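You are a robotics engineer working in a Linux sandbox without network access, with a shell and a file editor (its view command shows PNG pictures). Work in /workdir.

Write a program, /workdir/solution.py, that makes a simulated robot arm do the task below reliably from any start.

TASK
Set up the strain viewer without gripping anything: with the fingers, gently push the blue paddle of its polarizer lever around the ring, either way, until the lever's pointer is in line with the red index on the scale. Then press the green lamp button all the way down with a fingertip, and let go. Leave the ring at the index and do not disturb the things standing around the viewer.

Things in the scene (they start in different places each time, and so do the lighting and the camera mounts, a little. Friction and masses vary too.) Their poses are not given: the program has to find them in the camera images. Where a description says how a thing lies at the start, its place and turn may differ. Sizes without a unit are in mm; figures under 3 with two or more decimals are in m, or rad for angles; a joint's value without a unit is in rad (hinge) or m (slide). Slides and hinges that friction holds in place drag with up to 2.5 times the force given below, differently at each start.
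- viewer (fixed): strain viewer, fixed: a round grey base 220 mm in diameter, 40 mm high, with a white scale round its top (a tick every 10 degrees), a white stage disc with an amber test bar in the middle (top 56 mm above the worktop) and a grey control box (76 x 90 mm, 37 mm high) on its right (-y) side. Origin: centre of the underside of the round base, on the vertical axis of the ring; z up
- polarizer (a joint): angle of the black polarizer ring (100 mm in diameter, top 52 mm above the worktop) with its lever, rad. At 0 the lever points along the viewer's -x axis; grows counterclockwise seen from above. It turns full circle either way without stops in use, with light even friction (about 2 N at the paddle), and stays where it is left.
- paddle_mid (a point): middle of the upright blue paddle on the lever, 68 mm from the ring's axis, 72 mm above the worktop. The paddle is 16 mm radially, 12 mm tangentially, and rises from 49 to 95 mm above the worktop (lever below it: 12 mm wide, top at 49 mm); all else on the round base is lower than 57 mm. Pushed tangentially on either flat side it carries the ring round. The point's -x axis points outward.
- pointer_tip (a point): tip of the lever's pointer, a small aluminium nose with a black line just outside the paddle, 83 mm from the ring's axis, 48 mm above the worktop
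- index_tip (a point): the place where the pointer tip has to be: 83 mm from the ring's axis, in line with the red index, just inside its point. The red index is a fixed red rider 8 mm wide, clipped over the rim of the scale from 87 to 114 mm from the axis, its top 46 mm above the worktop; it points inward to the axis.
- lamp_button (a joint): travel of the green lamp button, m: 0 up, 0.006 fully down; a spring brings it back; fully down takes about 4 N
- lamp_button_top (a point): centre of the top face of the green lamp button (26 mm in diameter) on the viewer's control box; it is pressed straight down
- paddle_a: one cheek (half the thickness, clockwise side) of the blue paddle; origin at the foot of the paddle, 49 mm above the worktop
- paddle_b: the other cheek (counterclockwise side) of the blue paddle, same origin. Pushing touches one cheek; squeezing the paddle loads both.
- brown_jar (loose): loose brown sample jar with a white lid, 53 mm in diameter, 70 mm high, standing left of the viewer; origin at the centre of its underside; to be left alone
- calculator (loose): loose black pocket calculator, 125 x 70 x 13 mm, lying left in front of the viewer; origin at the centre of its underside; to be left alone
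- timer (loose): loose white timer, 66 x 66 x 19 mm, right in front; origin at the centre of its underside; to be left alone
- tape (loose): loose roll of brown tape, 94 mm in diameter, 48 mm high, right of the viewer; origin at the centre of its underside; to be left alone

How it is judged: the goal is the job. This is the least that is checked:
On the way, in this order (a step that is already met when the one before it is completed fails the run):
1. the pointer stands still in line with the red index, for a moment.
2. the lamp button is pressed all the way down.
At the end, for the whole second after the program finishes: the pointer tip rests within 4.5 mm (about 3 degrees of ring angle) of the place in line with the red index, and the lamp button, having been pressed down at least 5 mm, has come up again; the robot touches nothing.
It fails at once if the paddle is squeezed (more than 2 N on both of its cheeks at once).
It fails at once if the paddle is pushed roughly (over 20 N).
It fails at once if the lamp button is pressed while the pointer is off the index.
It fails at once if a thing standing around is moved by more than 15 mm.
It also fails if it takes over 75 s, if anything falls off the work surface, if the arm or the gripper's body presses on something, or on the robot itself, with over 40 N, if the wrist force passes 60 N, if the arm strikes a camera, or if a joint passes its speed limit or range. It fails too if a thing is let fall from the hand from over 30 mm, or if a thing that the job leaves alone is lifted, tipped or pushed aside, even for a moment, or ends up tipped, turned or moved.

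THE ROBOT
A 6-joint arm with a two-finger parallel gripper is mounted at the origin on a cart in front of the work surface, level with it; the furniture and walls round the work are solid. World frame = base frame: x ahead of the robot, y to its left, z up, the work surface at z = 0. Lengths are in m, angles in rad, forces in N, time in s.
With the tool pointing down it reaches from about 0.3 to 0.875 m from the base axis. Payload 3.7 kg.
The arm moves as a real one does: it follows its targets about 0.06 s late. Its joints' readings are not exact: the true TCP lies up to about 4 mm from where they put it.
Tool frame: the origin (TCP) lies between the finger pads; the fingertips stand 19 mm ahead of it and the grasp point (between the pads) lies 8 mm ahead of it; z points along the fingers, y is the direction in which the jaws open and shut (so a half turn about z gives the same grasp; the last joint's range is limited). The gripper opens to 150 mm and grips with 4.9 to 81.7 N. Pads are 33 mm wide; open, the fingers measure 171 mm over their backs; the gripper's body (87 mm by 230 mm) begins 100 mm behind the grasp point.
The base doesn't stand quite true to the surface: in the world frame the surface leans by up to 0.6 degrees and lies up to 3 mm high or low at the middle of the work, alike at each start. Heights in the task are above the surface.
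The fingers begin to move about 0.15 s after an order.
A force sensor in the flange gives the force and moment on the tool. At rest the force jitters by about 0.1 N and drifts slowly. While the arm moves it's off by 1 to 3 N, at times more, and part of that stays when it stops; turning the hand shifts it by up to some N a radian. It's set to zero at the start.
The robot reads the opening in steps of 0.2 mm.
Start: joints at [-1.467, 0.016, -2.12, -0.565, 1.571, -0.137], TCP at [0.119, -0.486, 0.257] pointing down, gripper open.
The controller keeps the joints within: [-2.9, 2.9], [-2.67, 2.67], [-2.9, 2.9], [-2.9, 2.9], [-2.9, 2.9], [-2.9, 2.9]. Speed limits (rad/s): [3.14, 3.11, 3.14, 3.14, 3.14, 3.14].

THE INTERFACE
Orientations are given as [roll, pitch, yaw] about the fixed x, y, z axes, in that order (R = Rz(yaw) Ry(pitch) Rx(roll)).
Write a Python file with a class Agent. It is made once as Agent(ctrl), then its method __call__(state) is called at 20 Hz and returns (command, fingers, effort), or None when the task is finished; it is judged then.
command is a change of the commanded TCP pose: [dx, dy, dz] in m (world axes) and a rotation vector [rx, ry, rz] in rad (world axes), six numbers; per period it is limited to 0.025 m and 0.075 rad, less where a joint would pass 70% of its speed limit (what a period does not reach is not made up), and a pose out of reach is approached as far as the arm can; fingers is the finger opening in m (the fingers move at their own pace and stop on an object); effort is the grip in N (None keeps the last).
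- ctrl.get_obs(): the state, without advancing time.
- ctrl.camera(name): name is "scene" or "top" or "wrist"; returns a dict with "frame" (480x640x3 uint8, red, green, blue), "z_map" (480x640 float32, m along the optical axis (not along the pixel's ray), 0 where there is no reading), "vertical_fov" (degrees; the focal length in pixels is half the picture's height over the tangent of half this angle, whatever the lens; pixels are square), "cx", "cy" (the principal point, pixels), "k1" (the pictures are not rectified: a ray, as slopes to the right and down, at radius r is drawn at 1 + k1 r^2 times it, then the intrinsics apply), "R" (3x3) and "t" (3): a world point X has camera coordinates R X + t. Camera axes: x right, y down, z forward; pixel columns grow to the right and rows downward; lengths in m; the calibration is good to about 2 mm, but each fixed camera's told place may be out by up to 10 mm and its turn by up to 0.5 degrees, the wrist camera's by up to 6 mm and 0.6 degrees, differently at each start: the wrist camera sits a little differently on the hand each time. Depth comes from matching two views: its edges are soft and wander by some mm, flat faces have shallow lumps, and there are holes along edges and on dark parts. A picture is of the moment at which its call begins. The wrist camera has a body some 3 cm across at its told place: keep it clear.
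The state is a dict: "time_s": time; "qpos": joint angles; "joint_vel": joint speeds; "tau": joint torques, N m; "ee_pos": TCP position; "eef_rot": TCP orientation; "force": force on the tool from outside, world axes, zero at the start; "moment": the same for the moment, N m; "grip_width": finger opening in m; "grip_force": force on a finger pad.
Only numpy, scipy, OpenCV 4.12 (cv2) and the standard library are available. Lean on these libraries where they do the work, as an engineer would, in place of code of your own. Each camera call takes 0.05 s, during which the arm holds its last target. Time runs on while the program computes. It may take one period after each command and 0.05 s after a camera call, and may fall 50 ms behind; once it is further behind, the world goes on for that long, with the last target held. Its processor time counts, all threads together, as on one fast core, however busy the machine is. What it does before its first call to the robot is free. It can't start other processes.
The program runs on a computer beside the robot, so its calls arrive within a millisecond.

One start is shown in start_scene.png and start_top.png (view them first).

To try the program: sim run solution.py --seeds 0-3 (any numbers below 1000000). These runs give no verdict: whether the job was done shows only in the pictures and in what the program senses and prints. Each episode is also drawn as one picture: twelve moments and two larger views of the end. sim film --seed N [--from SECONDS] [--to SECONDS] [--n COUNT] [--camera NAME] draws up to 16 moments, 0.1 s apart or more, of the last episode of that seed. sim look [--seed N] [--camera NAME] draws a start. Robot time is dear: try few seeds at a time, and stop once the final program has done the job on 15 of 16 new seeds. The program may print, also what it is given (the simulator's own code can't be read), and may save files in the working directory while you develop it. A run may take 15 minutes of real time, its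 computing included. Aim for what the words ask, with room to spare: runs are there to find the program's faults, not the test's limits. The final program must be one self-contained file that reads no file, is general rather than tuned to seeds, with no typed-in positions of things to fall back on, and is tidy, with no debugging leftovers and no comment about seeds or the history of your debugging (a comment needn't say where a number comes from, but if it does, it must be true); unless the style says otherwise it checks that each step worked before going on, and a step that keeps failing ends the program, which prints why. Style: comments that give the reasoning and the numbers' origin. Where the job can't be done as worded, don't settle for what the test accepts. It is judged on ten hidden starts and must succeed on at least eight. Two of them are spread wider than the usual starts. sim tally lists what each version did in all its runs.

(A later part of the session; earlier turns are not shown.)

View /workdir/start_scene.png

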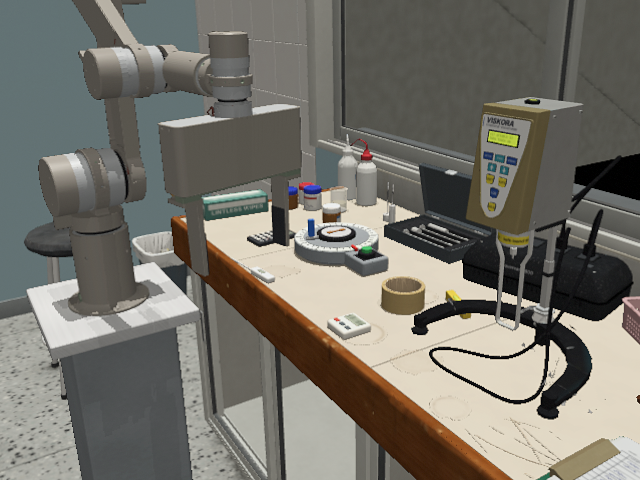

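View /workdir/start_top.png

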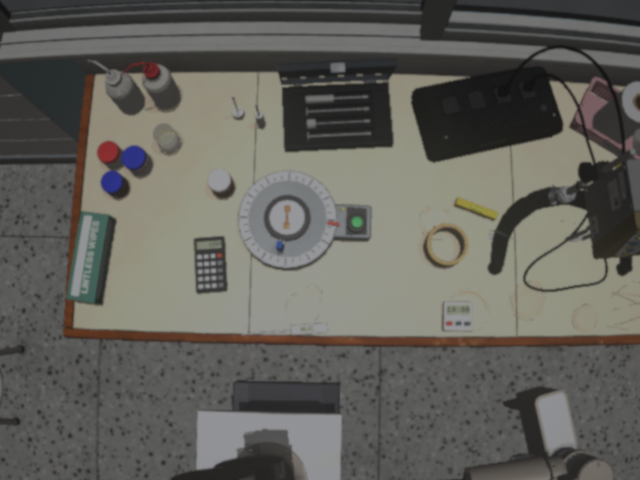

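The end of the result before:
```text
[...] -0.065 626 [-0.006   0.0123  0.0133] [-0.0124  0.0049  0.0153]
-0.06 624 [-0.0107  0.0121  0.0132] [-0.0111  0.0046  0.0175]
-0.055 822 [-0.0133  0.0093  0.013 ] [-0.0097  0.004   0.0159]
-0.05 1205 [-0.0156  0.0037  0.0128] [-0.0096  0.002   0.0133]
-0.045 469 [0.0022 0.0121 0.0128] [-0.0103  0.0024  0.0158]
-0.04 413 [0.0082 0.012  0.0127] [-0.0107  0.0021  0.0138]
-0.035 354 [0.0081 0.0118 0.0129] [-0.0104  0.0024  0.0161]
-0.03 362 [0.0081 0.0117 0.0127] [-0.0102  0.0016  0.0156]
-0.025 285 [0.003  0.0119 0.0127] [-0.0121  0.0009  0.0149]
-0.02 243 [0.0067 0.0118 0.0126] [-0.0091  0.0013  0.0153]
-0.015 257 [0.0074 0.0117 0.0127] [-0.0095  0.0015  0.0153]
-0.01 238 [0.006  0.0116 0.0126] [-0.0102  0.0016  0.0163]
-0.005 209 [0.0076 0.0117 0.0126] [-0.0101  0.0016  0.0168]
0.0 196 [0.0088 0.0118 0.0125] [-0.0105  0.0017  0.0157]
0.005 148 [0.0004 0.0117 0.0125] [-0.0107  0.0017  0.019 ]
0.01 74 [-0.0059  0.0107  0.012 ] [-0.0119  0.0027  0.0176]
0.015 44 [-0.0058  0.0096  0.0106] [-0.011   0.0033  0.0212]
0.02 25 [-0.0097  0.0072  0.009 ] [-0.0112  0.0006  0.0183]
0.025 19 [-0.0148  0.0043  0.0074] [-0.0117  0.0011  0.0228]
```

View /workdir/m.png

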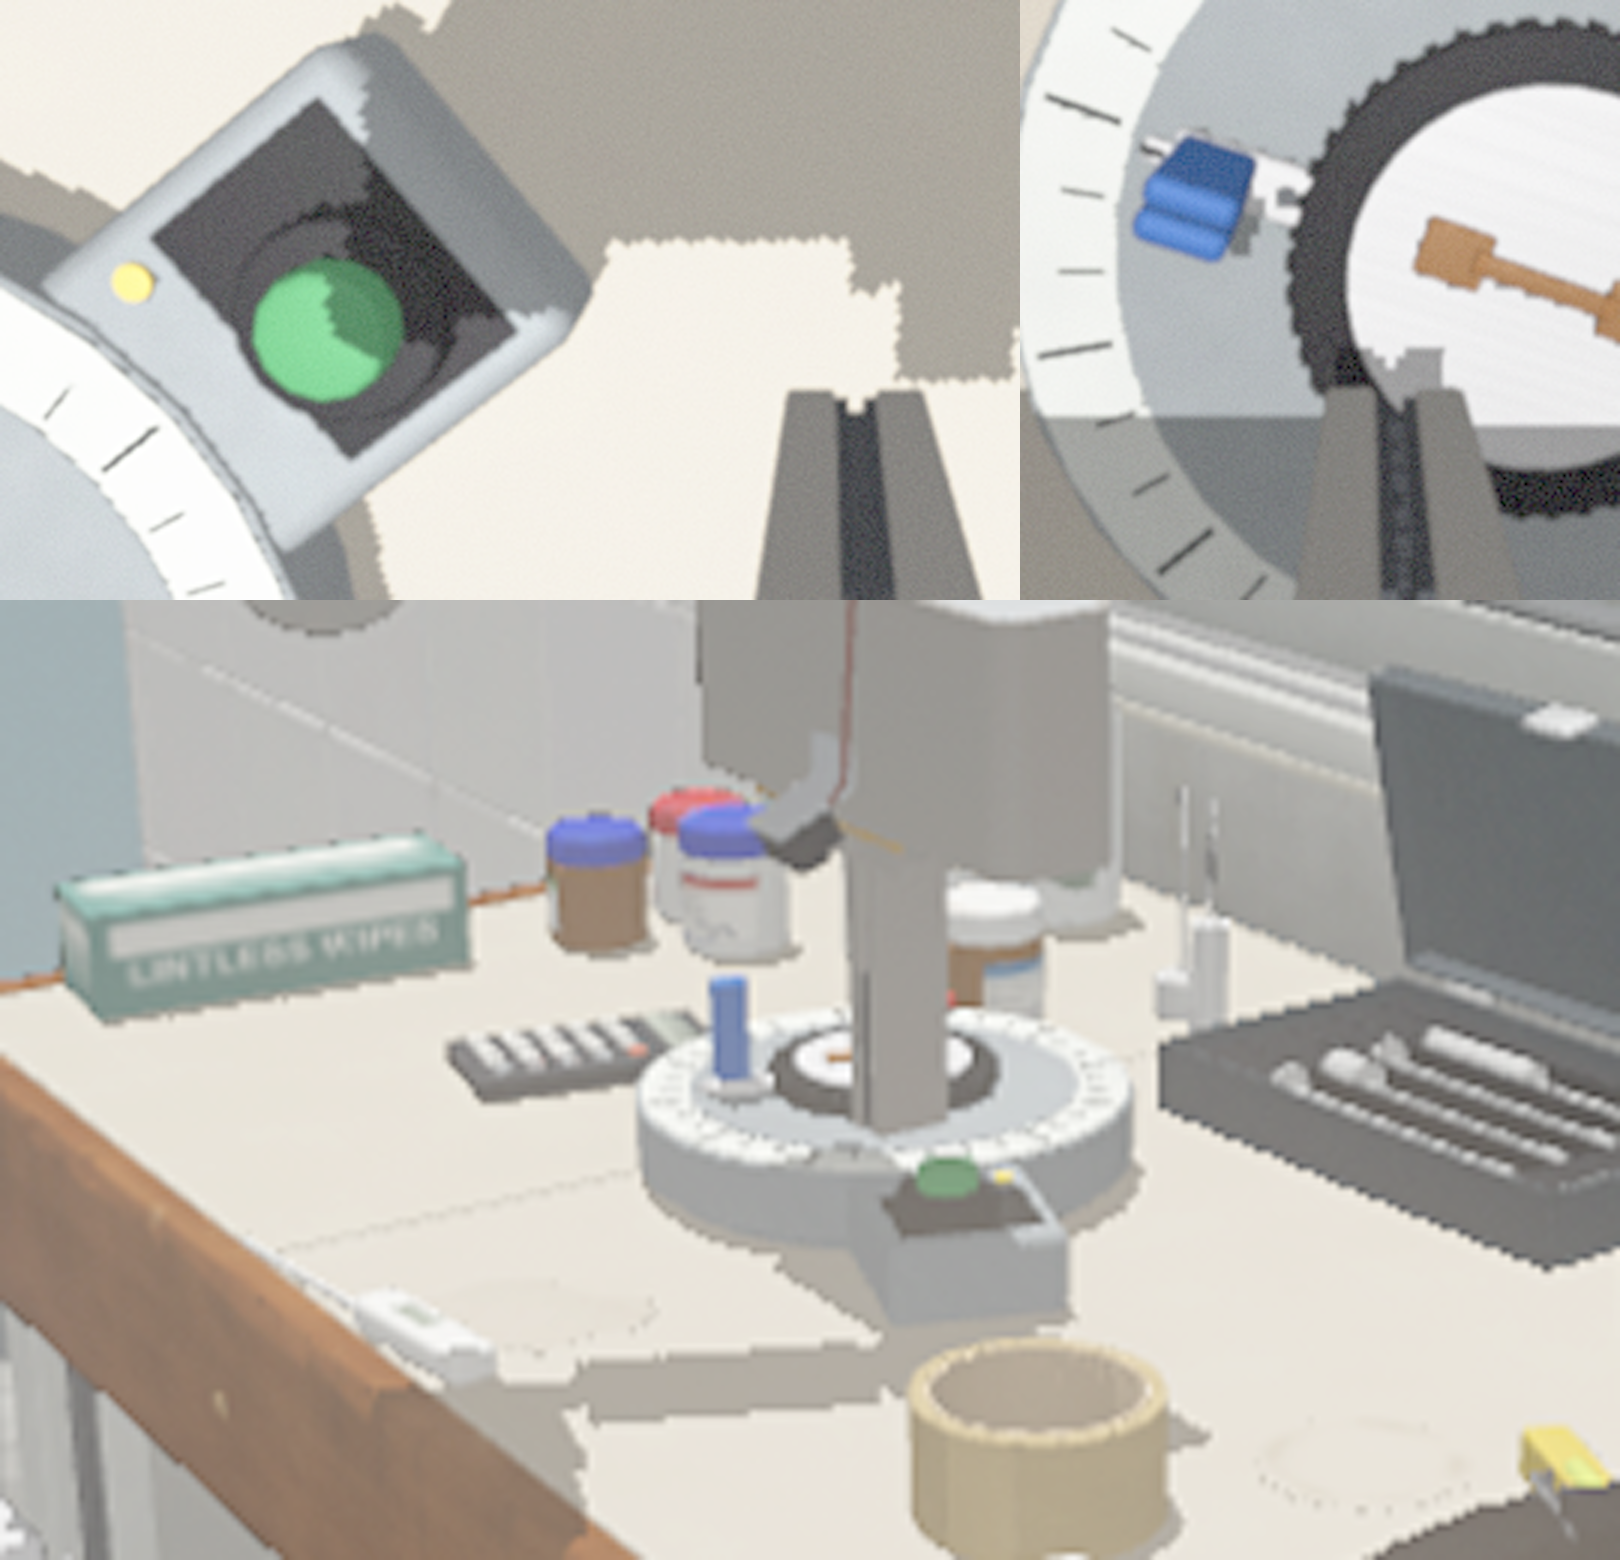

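```bash
cd /workdir; cat > solution.py <<'E'
"""Set the strain viewer's pointer to the red index, then press its lamp button.

1. The top camera finds the viewer's round base.
2. The wrist camera surveys it twice, half a turn apart. The camera's mounting
   error turns with the hand, so it cancels in the mean of the two views.
3. The shut fingers push one cheek of the paddle along its circle. The hand turns
   with the ring, so the contact stays flat and does not slide. The first stroke
   stops a little short; after each stroke the pointer is compared with the index
   within one picture, where the calibration hardly matters.
4. The fingertips press the button until the force shows its end stop.

Units are m, rad, N and s. Angles on the viewer are world bearings from its axis.
"""
from dataclasses import dataclass

import cv2
import numpy as np
from scipy.optimize import least_squares
from scipy.spatial.transform import Rotation

# The viewer, from the task text. Heights are above the worktop.
BASE_RADIUS, BASE_TOP = 0.110, 0.040
PADDLE_RADIUS, PADDLE_FOOT, PADDLE_TOP = 0.068, 0.049, 0.095
PADDLE_WIDTH, PADDLE_THICKNESS = 0.016, 0.012
INDEX_TOP = 0.046
BUTTON_RADIUS, BUTTON_TRAVEL = 0.013, 0.006
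SCALE_RADIUS = 0.086       # inner edge of the white scale, measured in wrist pictures

# OpenCV hue (0-180) of each coloured part, measured in wrist pictures. Their
# saturation is 135 or more also in shadow, well above that of the grey parts.
BLUE, RED, GREEN = 110, 1, 67
HUE_SPREAD, MIN_SATURATION = 16, 95

# The robot, from the task text.
PERIOD = 0.05
TIP_AHEAD = 0.019          # fingertips ahead of the TCP
FINGER_WIDTH = 0.033       # along tool x, the direction of the push
OPEN, SHUT = 0.150, 0.002  # shut leaves a slit, so that the pads touch nothing
EFFORT = 20.0
WRIST_RANGE = 2.65         # the last joint's 2.9, less the base's swing in a stroke

# Fingertip heights above the worktop.
SURVEY_HEIGHT = 0.200      # base and button fit in the wrist picture
CHECK_HEIGHT = 0.140       # 45 mm over the paddle: also the height for travelling
PUSH_HEIGHT = 0.073        # 16 mm over all else on the base, 22 mm down the paddle

# Peak speeds. Those in free space keep the joints under the controller's 70% cap,
# so no part of a command is lost and the commanded pose can be summed up here.
FREE_SPEED, TURN_SPEED = 0.30, 1.3
LOWER_SPEED, PUSH_SPEED, NUDGE_SPEED, PRESS_SPEED = 0.07, 0.04, 0.02, 0.004

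RUN_UP = 0.012 / PADDLE_RADIUS   # the fingers come down 12 mm behind the paddle
STOP_SHORT = np.radians(3.0)     # lets the last stroke come from the same side
ALIGNED = np.radians(1.0)        # a third of the 3 degrees allowed
PUSH_LIMIT = 12.0          # friction is up to 5 N, sensor error 3 N; 20 N is rough
BUMP_LIMIT = 6.0           # twice the sensor's error in motion
END_STOP_FORCE = 10.0      # well over the 4 N of the button's spring
MAX_STROKES, MAX_TRIES = 5, 3
LAST_STROKE_TIME = 54.0    # leaves time for that stroke and the press within 75 s


class StepFailed(Exception):
    """A step did not work; the message says why."""


def wrap(angle):
    return (angle + np.pi) % (2 * np.pi) - np.pi


def unit(angle):
    return np.stack([np.cos(angle), np.sin(angle)], axis=-1)


def bearing(vector):
    return np.arctan2(vector[..., 1], vector[..., 0])


def turned(vector, angle):
    """A 3-vector turned about the vertical."""
    return Rotation.from_euler("z", angle).apply(vector)


def pointing_down(yaw):
    return Rotation.from_euler("xyz", [np.pi, 0.0, yaw])


# ------------------------------------------------------------------- vision

class Picture:
    """One camera shot and its geometry."""

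    def __init__(self, shot):
        self.rgb, depth = shot["frame"], shot["z_map"]
        self.R, self.t = np.asarray(shot["R"], float), np.asarray(shot["t"], float)
        self.eye = -self.R.T @ self.t
        focal = depth.shape[0] / 2 / np.tan(np.radians(shot["vertical_fov"]) / 2)
        self.K = np.array([[focal, 0, shot["cx"]], [0, focal, shot["cy"]], [0, 0, 1]])
        self.lens = np.array([shot["k1"], 0.0, 0.0, 0.0])
        self.hsv = cv2.cvtColor(cv2.GaussianBlur(self.rgb, (3, 3), 0), cv2.COLOR_RGB2HSV)
        # The depth is soft, so every second pixel gives all that it has.
        rows, cols = np.nonzero(depth[::2, ::2] > 0)
        self.pixels = 2 * np.column_stack([cols, rows])
        self.points = self.eye + self.rays(self.pixels) * depth[2 * rows, 2 * cols, None]

    def rays(self, pixels):
        """World directions of pixels, scaled to a unit step along the optical axis."""
        flat = np.asarray(pixels, float).reshape(-1, 1, 2)
        slopes = cv2.undistortPoints(flat, self.K, self.lens)[:, 0]
        return np.column_stack([slopes, np.ones(len(slopes))]) @ self.R

    def on_level(self, pixels, z):
        """World x, y at which the pixels' rays cross the height z."""
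        rays = self.rays(pixels)
        return self.eye[:2] + rays[:, :2] * (z - self.eye[2]) / rays[:, 2:]

    def project(self, xy, z):
        points = np.column_stack([xy, np.broadcast_to(z, len(xy))])
        rvec = cv2.Rodrigues(self.R)[0]
        return cv2.projectPoints(points, rvec, self.t, self.K, self.lens)[0][:, 0]

    def blob(self, name, hue, axis, z, radii):
        """Pixels of the largest patch of a hue that lies, taken at height z,
        between two radii from the axis."""
        off_hue = np.abs((self.hsv[..., 0].astype(int) - hue + 90) % 180 - 90)
        # In near-black pixels the hue is only noise.
        mask = (off_hue < HUE_SPREAD) & (self.hsv[..., 1] > MIN_SATURATION) & (self.hsv[..., 2] > 20)
        mask = cv2.morphologyEx(mask.astype(np.uint8), cv2.MORPH_OPEN, np.ones((3, 3), np.uint8))
        count, labels, stats, middles = cv2.connectedComponentsWithStats(mask)
        for label in sorted(range(1, count), key=lambda i: -stats[i, cv2.CC_STAT_AREA]):
            radius = np.linalg.norm(self.on_level(middles[label], z)[0] - axis)
            if radii[0] < radius < radii[1] and stats[label, cv2.CC_STAT_AREA] > 60:
                return np.argwhere(labels == label)[:, ::-1]
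        raise StepFailed(f"the {name} is not in sight")


def find_base(picture):
    """Rough x, y of the viewer: the best disc of its size and height on a height map."""
    cell, corner, shape = 0.004, np.array([0.2, -0.7]), (200, 350)   # the reach ahead
    z = picture.points[:, 2]
    worktop = z[np.abs(z) < 0.025]
    if len(worktop) < 500:
        raise StepFailed("the worktop is not in sight")
    height = z - np.median(worktop)
    cells = np.floor((picture.points[:, :2] - corner) / cell).astype(int)
    inside = np.all((cells >= 0) & (cells < shape), axis=1)

    def share(chosen, inner, outer):
        """For each cell, the share of chosen points in an annulus round it."""
        n = int(outer / cell) + 1
        radius = cell * np.hypot(*np.mgrid[-n:n + 1, -n:n + 1])
        kernel = ((radius >= inner) & (radius <= outer)).astype(float)
        sums = []
        for points in (inside & chosen, inside):
            counts = np.zeros(shape)
            np.add.at(counts, tuple(cells[points].T), 1)
            sums.append(cv2.filter2D(counts, -1, kernel, borderType=cv2.BORDER_CONSTANT))
        return sums[0] / (sums[1] + 30)      # the 30 discounts places hardly seen

    raised = (height > BASE_TOP - 0.015) & (height < BASE_TOP + 0.030)
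    score = (share(raised, 0, BASE_RADIUS)
             * share(np.abs(height) < 0.020, BASE_RADIUS, BASE_RADIUS + 0.030))
    best = np.unravel_index(np.argmax(score), shape)
    if score[best] < 0.35:
        raise StepFailed("no round base of the viewer's size is in sight")
    return corner + (np.array(best) + 0.5) * cell


def fit_scale(picture, guess):
    """Axis x, y and worktop height, from the base's top and the scale's inner edge."""
    radius = np.linalg.norm(picture.points[:, :2] - guess, axis=1)
    z = picture.points[:, 2]
    on_top = (radius > 0.060) & (radius < 0.100) & (np.abs(z - BASE_TOP) < 0.025)
    if on_top.sum() < 300:
        raise StepFailed("the base's top is not in sight")
    top = np.median(z[on_top])

    # In log brightness the step from grey to white is the same in light and shadow.
    brightness = np.log(cv2.cvtColor(picture.rgb, cv2.COLOR_RGB2GRAY).astype(np.float32) + 8)
    brightness = cv2.GaussianBlur(brightness, (0, 0), 1.0)
    spokes = unit(np.radians(np.arange(0, 360, 3.0)))
    axis = guess
    for reach in (0.020, 0.008, 0.004):      # narrowing search either side of the edge
        radii = SCALE_RADIUS + np.linspace(-reach, reach, 49)
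        samples = axis + spokes[:, None] * radii[:, None]
        pixels = picture.project(samples.reshape(-1, 2), top).reshape(samples.shape)
        profiles = cv2.remap(brightness, pixels.astype(np.float32), None, cv2.INTER_LINEAR,
                             borderMode=cv2.BORDER_REPLICATE)
        steps = np.gradient(profiles, axis=1).argmax(axis=1)
        edge = samples[np.arange(len(spokes)), steps]
        fit = least_squares(lambda c: np.linalg.norm(edge - c[:2], axis=1) - c[2],
                            [*axis, SCALE_RADIUS], loss="cauchy", f_scale=0.0005)
        axis = fit.x[:2]
    if np.mean(np.abs(fit.fun) < 0.001) < 0.45 or abs(fit.x[2] - SCALE_RADIUS) > 0.003:
        raise StepFailed("the white scale does not show as a circle")
    return axis, top - BASE_TOP


def find_paddle(picture, axis, worktop):
    """Bearing at which a box of the paddle's size is drawn where the blue patch is."""
    middle = worktop + (PADDLE_FOOT + PADDLE_TOP) / 2
    patch = picture.blob("blue paddle", BLUE, axis, middle, (0.050, 0.086)).mean(axis=0)
    corners = np.array([(PADDLE_RADIUS + a * PADDLE_WIDTH / 2, b * PADDLE_THICKNESS / 2, z)
                        for a in (-1, 1) for b in (-1, 1) for z in (PADDLE_FOOT, PADDLE_TOP)])

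    def miss(angle):
        box = turned(corners, angle[0])
        outline = picture.project(axis + box[:, :2], worktop + box[:, 2]) - patch
        moments = cv2.moments(cv2.convexHull(outline.astype(np.float32)))
        return np.array([moments["m10"], moments["m01"]]) / moments["m00"]

    # The difference step must stay well above the rounding of the float32 outline.
    start = bearing(picture.on_level(patch, middle)[0] - axis) + 4 * np.pi
    fit = least_squares(miss, [start], diff_step=1e-4)
    if np.linalg.norm(fit.fun) > 6:          # pixels, some 4 mm
        raise StepFailed("the blue patch is not on the paddle's circle")
    return wrap(fit.x[0])


def find_index(picture, axis, worktop):
    """Bearing of the red index. Its outline takes in the flank that faces the
    camera, so it is placed at half its height above the scale."""
    z = worktop + (BASE_TOP + INDEX_TOP) / 2
    offsets = picture.on_level(picture.blob("red index", RED, axis, z, (0.090, 0.112)), z) - axis
    # The lip that hangs over the rim is lower, and is left out.
    on_scale = np.linalg.norm(offsets, axis=1) < BASE_RADIUS - 0.002
    return bearing(offsets[on_scale].mean(axis=0))


def find_button(picture, axis, worktop):
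    """Centre of the green button's top, which is on the box just outside the base."""
    patch = picture.blob("green button", GREEN, axis, worktop + 0.055, (0.120, 0.190))
    mask = np.zeros(picture.rgb.shape[:2], bool)
    mask[patch[:, 1], patch[:, 0]] = True
    heights = picture.points[mask[picture.pixels[:, 1], picture.pixels[:, 0]], 2]
    if len(heights) < 20:
        raise StepFailed("there is no depth on the green button")
    z = np.percentile(heights, 75)           # the lower readings are on its side
    xy, radius = cv2.minEnclosingCircle(picture.on_level(patch, z).astype(np.float32))
    if abs(radius - BUTTON_RADIUS) > 0.004:
        raise StepFailed("the green patch is not of the button's size")
    return np.array([*xy, z])


@dataclass
class Sighting:
    """The viewer as one wrist picture shows it."""
    axis: np.ndarray
    worktop: float
    paddle: float
    index: float
    button: np.ndarray = None

    @property
    def to_go(self):
        """Shortest turn of the ring that brings the pointer to the index."""
        return wrap(self.index - self.paddle)


def sight_viewer(picture, guess, with_button):
    axis, worktop = fit_scale(picture, guess)
    return Sighting(axis, worktop, find_paddle(picture, axis, worktop),
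                    find_index(picture, axis, worktop),
                    find_button(picture, axis, worktop) if with_button else None)


# -------------------------------------------------------------------- robot

class Agent:
    """Runs the job as a generator that yields one command per period."""

    def __init__(self, ctrl):
        self.ctrl = ctrl
        self.state = ctrl.get_obs()
        self.position = np.array(self.state["ee_pos"], float)    # as commanded
        self.rotation = Rotation.from_euler("xyz", self.state["eef_rot"])
        self.yaw = float(self.state["eef_rot"][2])               # never wrapped
        self.fingers = OPEN
        self.worktop = 0.0
        self.hand_bias = np.zeros(3)     # force error that turns with the hand, at yaw 0
        self.force_zero = np.zeros(3)
        self.axis = self.index = self.button = self.camera_ahead = None
        self.job = self.run()

    def __call__(self, state):
        self.state = state
        return next(self.job, None)

    # Motion and force

    def command(self, position, yaw):
        rotation = pointing_down(yaw)
        change = np.r_[position - self.position, (rotation * self.rotation.inv()).as_rotvec()]
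        self.position, self.rotation, self.yaw = np.array(position), rotation, yaw
        return change, self.fingers, EFFORT

    def hold(self, seconds):
        """Stay put; returns the mean force reading."""
        readings = []
        for _ in range(round(seconds / PERIOD)):
            yield self.command(self.position, self.yaw)
            readings.append(self.state["force"])
        return np.mean(readings, axis=0)

    def tcp(self, xy, tip_height):
        return np.array([*xy, self.worktop + tip_height + TIP_AHEAD])

    def tare(self):
        yield from self.hold(0.15)
        reading = yield from self.hold(0.15)
        self.force_zero = reading - turned(self.hand_bias, self.yaw)

    def force(self):
        """Contact force since the last tare."""
        bias = turned(self.hand_bias, self.state["eef_rot"][2])
        return self.state["force"] - bias - self.force_zero

    def follow(self, path, seconds, limit=np.inf):
        """Follow path(s) -> (position, yaw) from s = 0 to 1, at the speed that would
        take the given time, with soft ramps at both ends. Returns the s reached,
        which is under 1 if the contact force passed the limit."""
        ramp = np.hanning(10)[1:-1]          # 0.4 s
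        pace = np.convolve(np.ones(int(seconds / PERIOD) + 1), ramp)
        for s in np.cumsum(pace) / pace.sum():
            yield self.command(*path(s))
            if np.linalg.norm(self.force()) > limit:
                return min(s, 0.999)
        return 1.0

    def move(self, position, yaw=None, speed=FREE_SPEED, limit=np.inf):
        """Straight move; returns False if a contact stopped it."""
        start, start_yaw = self.position, self.yaw
        shift, turn = position - start, 0.0 if yaw is None else yaw - start_yaw
        seconds = max(np.linalg.norm(shift) / speed, abs(turn) / TURN_SPEED)
        reached = yield from self.follow(lambda s: (start + s * shift, start_yaw + s * turn),
                                         seconds, limit)
        return reached == 1.0

    def travel(self, position, yaw):
        """Move through free space, and check that the hand got there."""
        yield from self.move(position, yaw)
        for _ in range(20):
            yield from self.hold(2 * PERIOD)
            if (np.linalg.norm(self.state["ee_pos"] - position) < 0.001
                    and abs(wrap(self.state["eef_rot"][2] - yaw)) < 0.01
                    and np.abs(self.state["joint_vel"]).max() < 0.03):
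                return
        raise StepFailed(f"the hand did not come to rest at {np.round(position, 3)}")

    def rise(self):
        """Go straight up to the travelling height, unless the hand is there already."""
        above = self.tcp(self.position[:2], CHECK_HEIGHT)
        if self.position[2] < above[2] - 0.001:
            yield from self.move(above, speed=0.15)

    # Looking

    def look(self, spot, tip_height, yaw, guess, with_button=False):
        """Sight the viewer with the wrist camera straight over a spot. Each further
        try is from higher up, which shifts shadows and shows more."""
        for attempt in range(MAX_TRIES):
            xy = spot - self.camera_ahead * unit(yaw)
            yield from self.travel(self.tcp(xy, tip_height + 0.03 * attempt), yaw)
            picture = Picture(self.ctrl.camera("wrist"))
            try:
                return sight_viewer(picture, find_base(picture) if guess is None else guess,
                                    with_button)
            except StepFailed as failure:
                reason = failure
        raise StepFailed(f"{reason} (after {MAX_TRIES} looks)")

    def locate(self):
        """Rough place of the viewer; the scene camera stands in if the top one fails."""
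        for name in ("top", "scene"):
            try:
                return find_base(Picture(self.ctrl.camera(name)))
            except StepFailed as failure:
                reason = failure
        raise reason

    def survey(self):
        """Measure the viewer and the force sensor's bias; returns the turn to go."""
        shot = self.ctrl.camera("wrist")
        eye = -np.asarray(shot["R"]).T @ shot["t"]
        self.camera_ahead = (eye - self.position)[:2] @ unit(self.yaw)
        rough = self.locate()

        # At these yaws the button, on the viewer's right, is not behind a finger. The
        # camera looks back at the hand, so it is put 70 mm past the axis.
        sightings, forces = [], []
        for yaw in (-np.pi / 2, np.pi / 2):
            seen = yield from self.look(rough + 0.07 * unit(yaw), SURVEY_HEIGHT, yaw, None, True)
            sightings.append(seen)
            forces.append((yield from self.hold(0.15)))
        first, second = sightings
        if abs(wrap(first.to_go - second.to_go)) > np.radians(5):
            raise StepFailed("the two views disagree on the pointer's angle")

        self.axis = (first.axis + second.axis) / 2
        self.index = bearing(unit(first.index) + unit(second.index))
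        self.button = (first.button + second.button) / 2
        # The camera's height (6 mm) and the nominal z = 0 (3 mm of surface and 4 mm
        # of arm) are about equally uncertain, so the worktop is put half way between.
        self.worktop = (first.worktop + second.worktop) / 4
        self.hand_bias = turned((forces[1] - forces[0]) / 2, -np.pi / 2) * [1, 1, 0]
        return bearing(unit(first.to_go) + unit(second.to_go))

    def check_pointer(self, paddle):
        """The turn still to go, seen from over the paddle. From there any parallax
        is radial and leaves the angle alone."""
        spot = self.axis + PADDLE_RADIUS * unit(paddle)
        seen = yield from self.look(spot, CHECK_HEIGHT, self.yaw, self.axis)
        return seen.to_go

    # Turning the ring

    def plan_stroke(self, start, sweep):
        """Yaw at the start of a stroke, and as much of the sweep as the last joint
        allows. Tool x is tangential, and either side of the fingers can lead."""
        direction = np.sign(sweep)
        # Pointing down, the last joint's angle is the first joint's less the yaw.
        middle = self.state["qpos"][0]
        options = []
        for side in (-1, 1):
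            yaw = middle + wrap(start + side * np.pi / 2 - middle)
            if abs(yaw - middle) < WRIST_RANGE:
                room = WRIST_RANGE - direction * (yaw - middle)
                options.append((min(abs(sweep), room), -abs(yaw - self.yaw), yaw))
        length, _, yaw = max(options)
        return yaw, direction * length

    def stroke(self, paddle, target, direction):
        """Push the paddle toward a bearing and lift off; returns the bearing to which
        the fingers took it by their own reckoning, or None if they were blocked."""
        start = paddle - direction * RUN_UP
        start_yaw, sweep = self.plan_stroke(start, target - start)
        behind = direction * (FINGER_WIDTH + PADDLE_THICKNESS) / 2

        def pose(angle, height=PUSH_HEIGHT):
            """The pose in which the fingers lie flat on a paddle at this bearing."""
            xy = self.axis + PADDLE_RADIUS * unit(angle) - behind * unit(angle + np.pi / 2)
            return self.tcp(xy, height), start_yaw + angle - start

        def arc(begin, end, speed, limit=np.inf):
            reached = yield from self.follow(lambda s: pose(begin + s * (end - begin)),
                                             abs(end - begin) * PADDLE_RADIUS / speed, limit)
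            return begin + reached * (end - begin), reached == 1.0

        yield from self.travel(*pose(start, CHECK_HEIGHT))
        yield from self.tare()
        angle = start
        free = yield from self.move(pose(start)[0], speed=LOWER_SPEED, limit=BUMP_LIMIT)
        if free:
            # Meet the paddle slowly; only a long push speeds up after that.
            meeting = direction * min(abs(sweep), 1.5 * RUN_UP)
            angle, free = yield from arc(start, start + meeting, NUDGE_SPEED, PUSH_LIMIT)
            if free and meeting != sweep:
                angle, free = yield from arc(angle, start + sweep, PUSH_SPEED, PUSH_LIMIT)
            if free:
                yield from self.hold(0.2)    # the arm catches up with its target
            # Back off before rising, so as not to rub up the cheek.
            yield from arc(angle, angle - direction * RUN_UP / 2, PUSH_SPEED)
        yield from self.rise()
        return angle if free else None

    def align_pointer(self, to_go):
        trims = {}       # by direction: how far the fingers' reckoning is ahead of the paddle
        strokes = 0
        while abs(to_go) > ALIGNED:
            if strokes == MAX_STROKES or self.state["time_s"] > LAST_STROKE_TIME:
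                raise StepFailed(f"the pointer is {np.degrees(to_go):.1f} degrees off "
                                 f"the index after {strokes} strokes")
            strokes += 1
            direction = np.sign(to_go)
            untried = -direction * min(STOP_SHORT, abs(to_go) / 4)
            paddle = self.index - to_go
            reached = yield from self.stroke(paddle, self.index + trims.get(direction, untried),
                                             direction)
            to_go = yield from self.check_pointer(self.index if reached is None else reached)
            if reached is None:
                print("The fingers were blocked and have backed off.")
            else:
                # A larger difference than this is a slip, not a calibration error.
                trim = wrap(reached - (self.index - to_go))
                if abs(trim) < 2 * STOP_SHORT:
                    trims[direction] = trim
            print(f"Stroke {strokes}: {np.degrees(to_go):.2f} degrees to go.")

    # Pressing the button

    def press_once(self):
        """Press down to the end stop and let go; returns how far the fingers sank
        between the first touch and the stop, or 0 if they met no stop."""
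        # 10 mm either way covers the camera's error in height.
        above = self.button + [0, 0, TIP_AHEAD + 0.010]
        lowest = self.button[2] + TIP_AHEAD - BUTTON_TRAVEL - 0.010
        yield from self.travel(self.tcp(above[:2], CHECK_HEIGHT), self.yaw)
        yield from self.tare()
        travel = 0.0
        if (yield from self.move(above, speed=LOWER_SPEED, limit=BUMP_LIMIT)):
            yield from self.tare()
            untouched = self.state["ee_pos"][2]
            while self.position[2] > lowest and self.force()[2] < END_STOP_FORCE:
                yield self.command(self.position - [0, 0, PRESS_SPEED * PERIOD], self.yaw)
                if self.force()[2] < 0.5:
                    untouched = self.state["ee_pos"][2]
            yield from self.hold(0.3)
            if self.position[2] > lowest:
                travel = untouched - self.state["ee_pos"][2]
            yield from self.move(above, speed=0.03)
        yield from self.rise()
        return travel

    def press_button(self):
        for _ in range(MAX_TRIES):
            travel = yield from self.press_once()
            print(f"The button went down {1000 * travel:.1f} mm.")
            if travel > BUTTON_TRAVEL - 0.001:
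                return
        raise StepFailed(f"the button did not go all the way down in {MAX_TRIES} presses")

    def confirm(self):
        """A last look: the pointer is still at the index and the button is up."""
        self.fingers = OPEN
        yield from self.move(self.tcp(self.position[:2], SURVEY_HEIGHT))
        yaw = np.copysign(np.pi / 2, self.yaw)
        seen = yield from self.look(self.axis + 0.07 * unit(yaw), SURVEY_HEIGHT, yaw,
                                    self.axis, True)
        if abs(seen.to_go) > 2 * ALIGNED:
            raise StepFailed(f"the pointer ended {np.degrees(seen.to_go):.1f} degrees off the index")
        if seen.button[2] < self.button[2] - BUTTON_TRAVEL / 2:
            raise StepFailed("the button did not come up again")
        print(f"Done: the pointer is {np.degrees(seen.to_go):.2f} degrees from the index "
              "and the button is up.")

    def run(self):
        try:
            to_go = yield from self.survey()
            self.fingers = SHUT
            yield from self.align_pointer(to_go)
            yield from self.press_button()
            yield from self.confirm()
        except StepFailed as failure:
            print(f"Stopped: {failure}.")
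            yield from self.rise()
E
cat > an.py <<'E'
import pickle,time,numpy as np, solution as S
np.set_printoptions(precision=4,suppress=True,linewidth=150)
d=pickle.load(open('p2.pkl','rb'))
ls=S.least_squares
def spy(*a,**k):
    r=ls(*a,**k); print('    fit',r.x,np.mean(abs(r.fun)<.001) if len(r.fun)>2 else r.fun, r.nfev); return r
S.least_squares=spy
for n in('top','scene'): print(n,S.find_base(S.Picture(d['start'][n])))
for k in 'abcd':
    t=time.time()
    p=S.Picture(d[k]['wrist']); g=S.find_base(p); print(k,g)
    try:
        s=S.sight_viewer(p,g,k in 'ac'); print(s,np.degrees([s.paddle,s.index,s.to_go]),time.time()-t)
    except S.StepFailed as e: print(e)
E
python3 an.py
```

```text
top [ 0.602 -0.014]
Traceback (most recent call last):
  File "/workdir/an.py", line 8, in <module>
    for n in('top','scene'): print(n,S.find_base(S.Picture(d['start'][n])))
                                     ~~~~~~~~~~~^^^^^^^^^^^^^^^^^^^^^^^^^^
  File "/workdir/solution.py", line 164, in find_base
    raise StepFailed("no round base of the viewer's size is in sight")
solution.StepFailed: no round base of the viewer's size is in sight
```

```bash
cd /workdir; python3 - <<'E'
s=open('solution.py').read()
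s=s.replace('''        """Rough place of the viewer; the scene camera stands in if the top one fails."""
        for name in ("top", "scene"):
            try:
                return find_base(Picture(self.ctrl.camera(name)))
''','''        """Rough place of the viewer, from the top camera."""
        for _ in range(MAX_TRIES):
            try:
                return find_base(Picture(self.ctrl.camera("top")))
''')
open('solution.py','w').write(s)
s=open('an.py').read()
s=s.replace("for n in('top','scene')","""am=np.argmax
def spy2(a):
    i=am(a); b=np.unravel_index(i,a.shape); m=a.copy(); m[max(0,b[0]-25):b[0]+25,max(0,b[1]-25):b[1]+25]=0; print('    score',a.max(),'second',m.max()); return i
np.argmax=spy2
for n in('top',)""")
open('an.py','w').write(s)
E
python3 an.py
```

```text
    score 0.8017780289330921 second 0.5981887362032642
top [ 0.602 -0.014]
    score 0.3909052411788999 second 0.3525825395976028
a [ 0.838 -0.106]
    fit [ 0.8399 -0.1008  0.0901] 0.09166666666666666 32
    fit [ 0.8398 -0.0985  0.0888] 0.19166666666666668 20
    fit [ 0.8383 -0.0984  0.087 ] 0.35 17
the white scale does not show as a circle
    score 0.44166939015959406 second 0.37273955292169353
b [ 0.594 -0.014]
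    fit [ 0.5908 -0.0141  0.0858] 0.8166666666666667 10
    fit [ 0.5907 -0.0141  0.0858] 0.9583333333333334 5
    fit [ 0.5907 -0.0142  0.0858] 0.975 5
    fit [15.3898] [-0.1598  0.5277] 4
Sighting(axis=array([ 0.5907, -0.0142]), worktop=np.float64(0.006720800181277943), paddle=np.float64(2.8233829577579073), index=np.float64(0.7439574887982876), button=None) [ 161.7679   42.6256 -119.1423] 0.23753571510314941
    score 0.5249264016287568 second 0.4345388925518449
c [0.742 0.194]
    fit [0.7462 0.2044 0.0847] 0.125 39
    fit [0.7472 0.2041 0.0853] 0.19166666666666668 18
    fit [0.745  0.2033 0.0844] 0.38333333333333336 14
the white scale does not show as a circle
    score 0.5842593401159137 second 0.5063943979630859
d [ 0.598 -0.014]
    fit [ 0.5962 -0.0188  0.0859] 0.8083333333333333 14
    fit [ 0.5962 -0.0189  0.0858] 0.8666666666666667 6
    fit [ 0.5962 -0.0189  0.0858] 0.9083333333333333 5
    fit [15.383] [-0.4764 -0.1423] 5
Sighting(axis=array([ 0.5962, -0.0189]), worktop=np.float64(0.0064792212109484396), paddle=np.float64(2.8166431769330735), index=np.float64(0.749776686305921), button=None) [ 161.3818   42.959  -118.4227] 0.1535186767578125
```

```bash
cd /workdir; python3 - <<'E'
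s=open('solution.py').read()
a=s.index('def find_base'); b=s.index('def fit_scale')
s=s[:a]+'''def find_base(picture):
    """Rough x, y of the viewer: the place on a map of the worktop that looks most
    like a disc of its size and height, with a light rim and free space round it."""
    cell, corner, shape = 0.005, np.array([0.2, -0.7]), (160, 280)   # the reach ahead
    z = picture.points[:, 2]
    brightness = picture.hsv[picture.pixels[:, 1], picture.pixels[:, 0], 2]
    worktop = np.abs(z) < 0.025
    if worktop.sum() < 500:
        raise StepFailed("the worktop is not in sight")
    height = z - np.median(z[worktop])
    cells = np.floor((picture.points[:, :2] - corner) / cell).astype(int)
    inside = np.all((cells >= 0) & (cells < shape), axis=1)

    def share(chosen, inner, outer):
        """For each cell, the share of an annulus round it that chosen points cover."""
        covered = np.zeros(shape, np.float32)
        covered[tuple(cells[inside & chosen].T)] = 1
        covered = cv2.morphologyEx(covered, cv2.MORPH_CLOSE, np.ones((2, 2), np.uint8), anchor=(0, 0))
        n = int(outer / cell) + 1
        radius = cell * np.hypot(*np.mgrid[-n:n + 1, -n:n + 1])
        kernel = (radius >= inner) & (radius <= outer)
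        return cv2.filter2D(covered, -1, kernel / kernel.sum(), borderType=cv2.BORDER_CONSTANT)

    raised = (height > BASE_TOP - 0.015) & (height < BASE_TOP + 0.030)
    light = brightness > 0.4 * np.median(brightness[worktop])    # holds in shadow too
    score = (share(raised, 0, BASE_RADIUS) * share(raised & light, SCALE_RADIUS, BASE_RADIUS)
             * share(np.abs(height) < 0.020, BASE_RADIUS, BASE_RADIUS + 0.030))
    best = np.unravel_index(np.argmax(score), shape)
    if score[best] < 0.15:
        raise StepFailed("no round base of the viewer's size is in sight")
    return corner + (np.array(best) + 0.5) * cell


'''+s[b:]
s=s.replace("np.ones((2, 2), np.uint8), anchor=(0, 0))","np.ones((3, 3), np.uint8))")
open('solution.py','w').write(s)
E
python3 an.py
```

```text
    score 0.75410247 second 0.12564571
top [ 0.6025 -0.0125]
    score 0.64267385 second 0.072019346
a [ 0.5925 -0.0075]
    fit [ 0.5957 -0.0092  0.0858] 0.875 11
    fit [ 0.5956 -0.0092  0.0858] 0.95 5
    fit [ 0.5955 -0.0092  0.0858] 0.9666666666666667 5
    fit [15.3923] [-0.2501 -0.096 ] 4
Sighting(axis=array([ 0.5955, -0.0092]), worktop=np.float64(0.006905660129103687), paddle=np.float64(2.825928000912789), index=np.float64(0.7467853091797885), button=array([ 0.5381, -0.1501,  0.0646])) [ 161.9137   42.7876 -119.1261] 0.1198124885559082
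    score 0.7617021 second 0.10303361
b [ 0.5925 -0.0125]
    fit [ 0.5908 -0.0141  0.0858] 0.85 8
    fit [ 0.5907 -0.0142  0.0858] 0.9583333333333334 6
    fit [ 0.5907 -0.0142  0.0858] 0.9666666666666667 5
    fit [15.3897] [-0.1582  0.5221] 4
Sighting(axis=array([ 0.5907, -0.0142]), worktop=np.float64(0.006738319271882183), paddle=np.float64(2.82333542891811), index=np.float64(0.7440482233275241), button=None) [ 161.7652   42.6308 -119.1344] 0.09937572479248047
    score 0.77021277 second 0.08481281
c [ 0.5975 -0.0175]
    fit [ 0.5957 -0.0189  0.0857] 0.9166666666666666 12
    fit [ 0.5957 -0.0189  0.0857] 0.9583333333333334 5
    fit [ 0.5957 -0.019   0.0857] 1.0 6
    fit [15.384] [-0.4603 -0.1393] 5
Sighting(axis=array([ 0.5957, -0.019 ]), worktop=np.float64(0.006347136455918202), paddle=np.float64(2.817632402778976), index=np.float64(0.7490702380619539), button=array([ 0.5391, -0.1568,  0.0651])) [ 161.4384   42.9186 -118.5199] 0.07907319068908691
    score 0.6021384 second 0.055775654
d [ 0.5975 -0.0175]
    fit [ 0.5962 -0.0188  0.0858] 0.7916666666666666 10
    fit [ 0.5962 -0.0189  0.0858] 0.8583333333333333 5
    fit [ 0.5962 -0.0189  0.0858] 0.9083333333333333 5
    fit [15.383] [-0.5195 -0.1552] 5
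Sighting(axis=array([ 0.5962, -0.0189]), worktop=np.float64(0.00649102033211061), paddle=np.float64(2.816588360733423), index=np.float64(0.749612346857722), button=None) [ 161.3786   42.9496 -118.429 ] 0.06773614883422852
```

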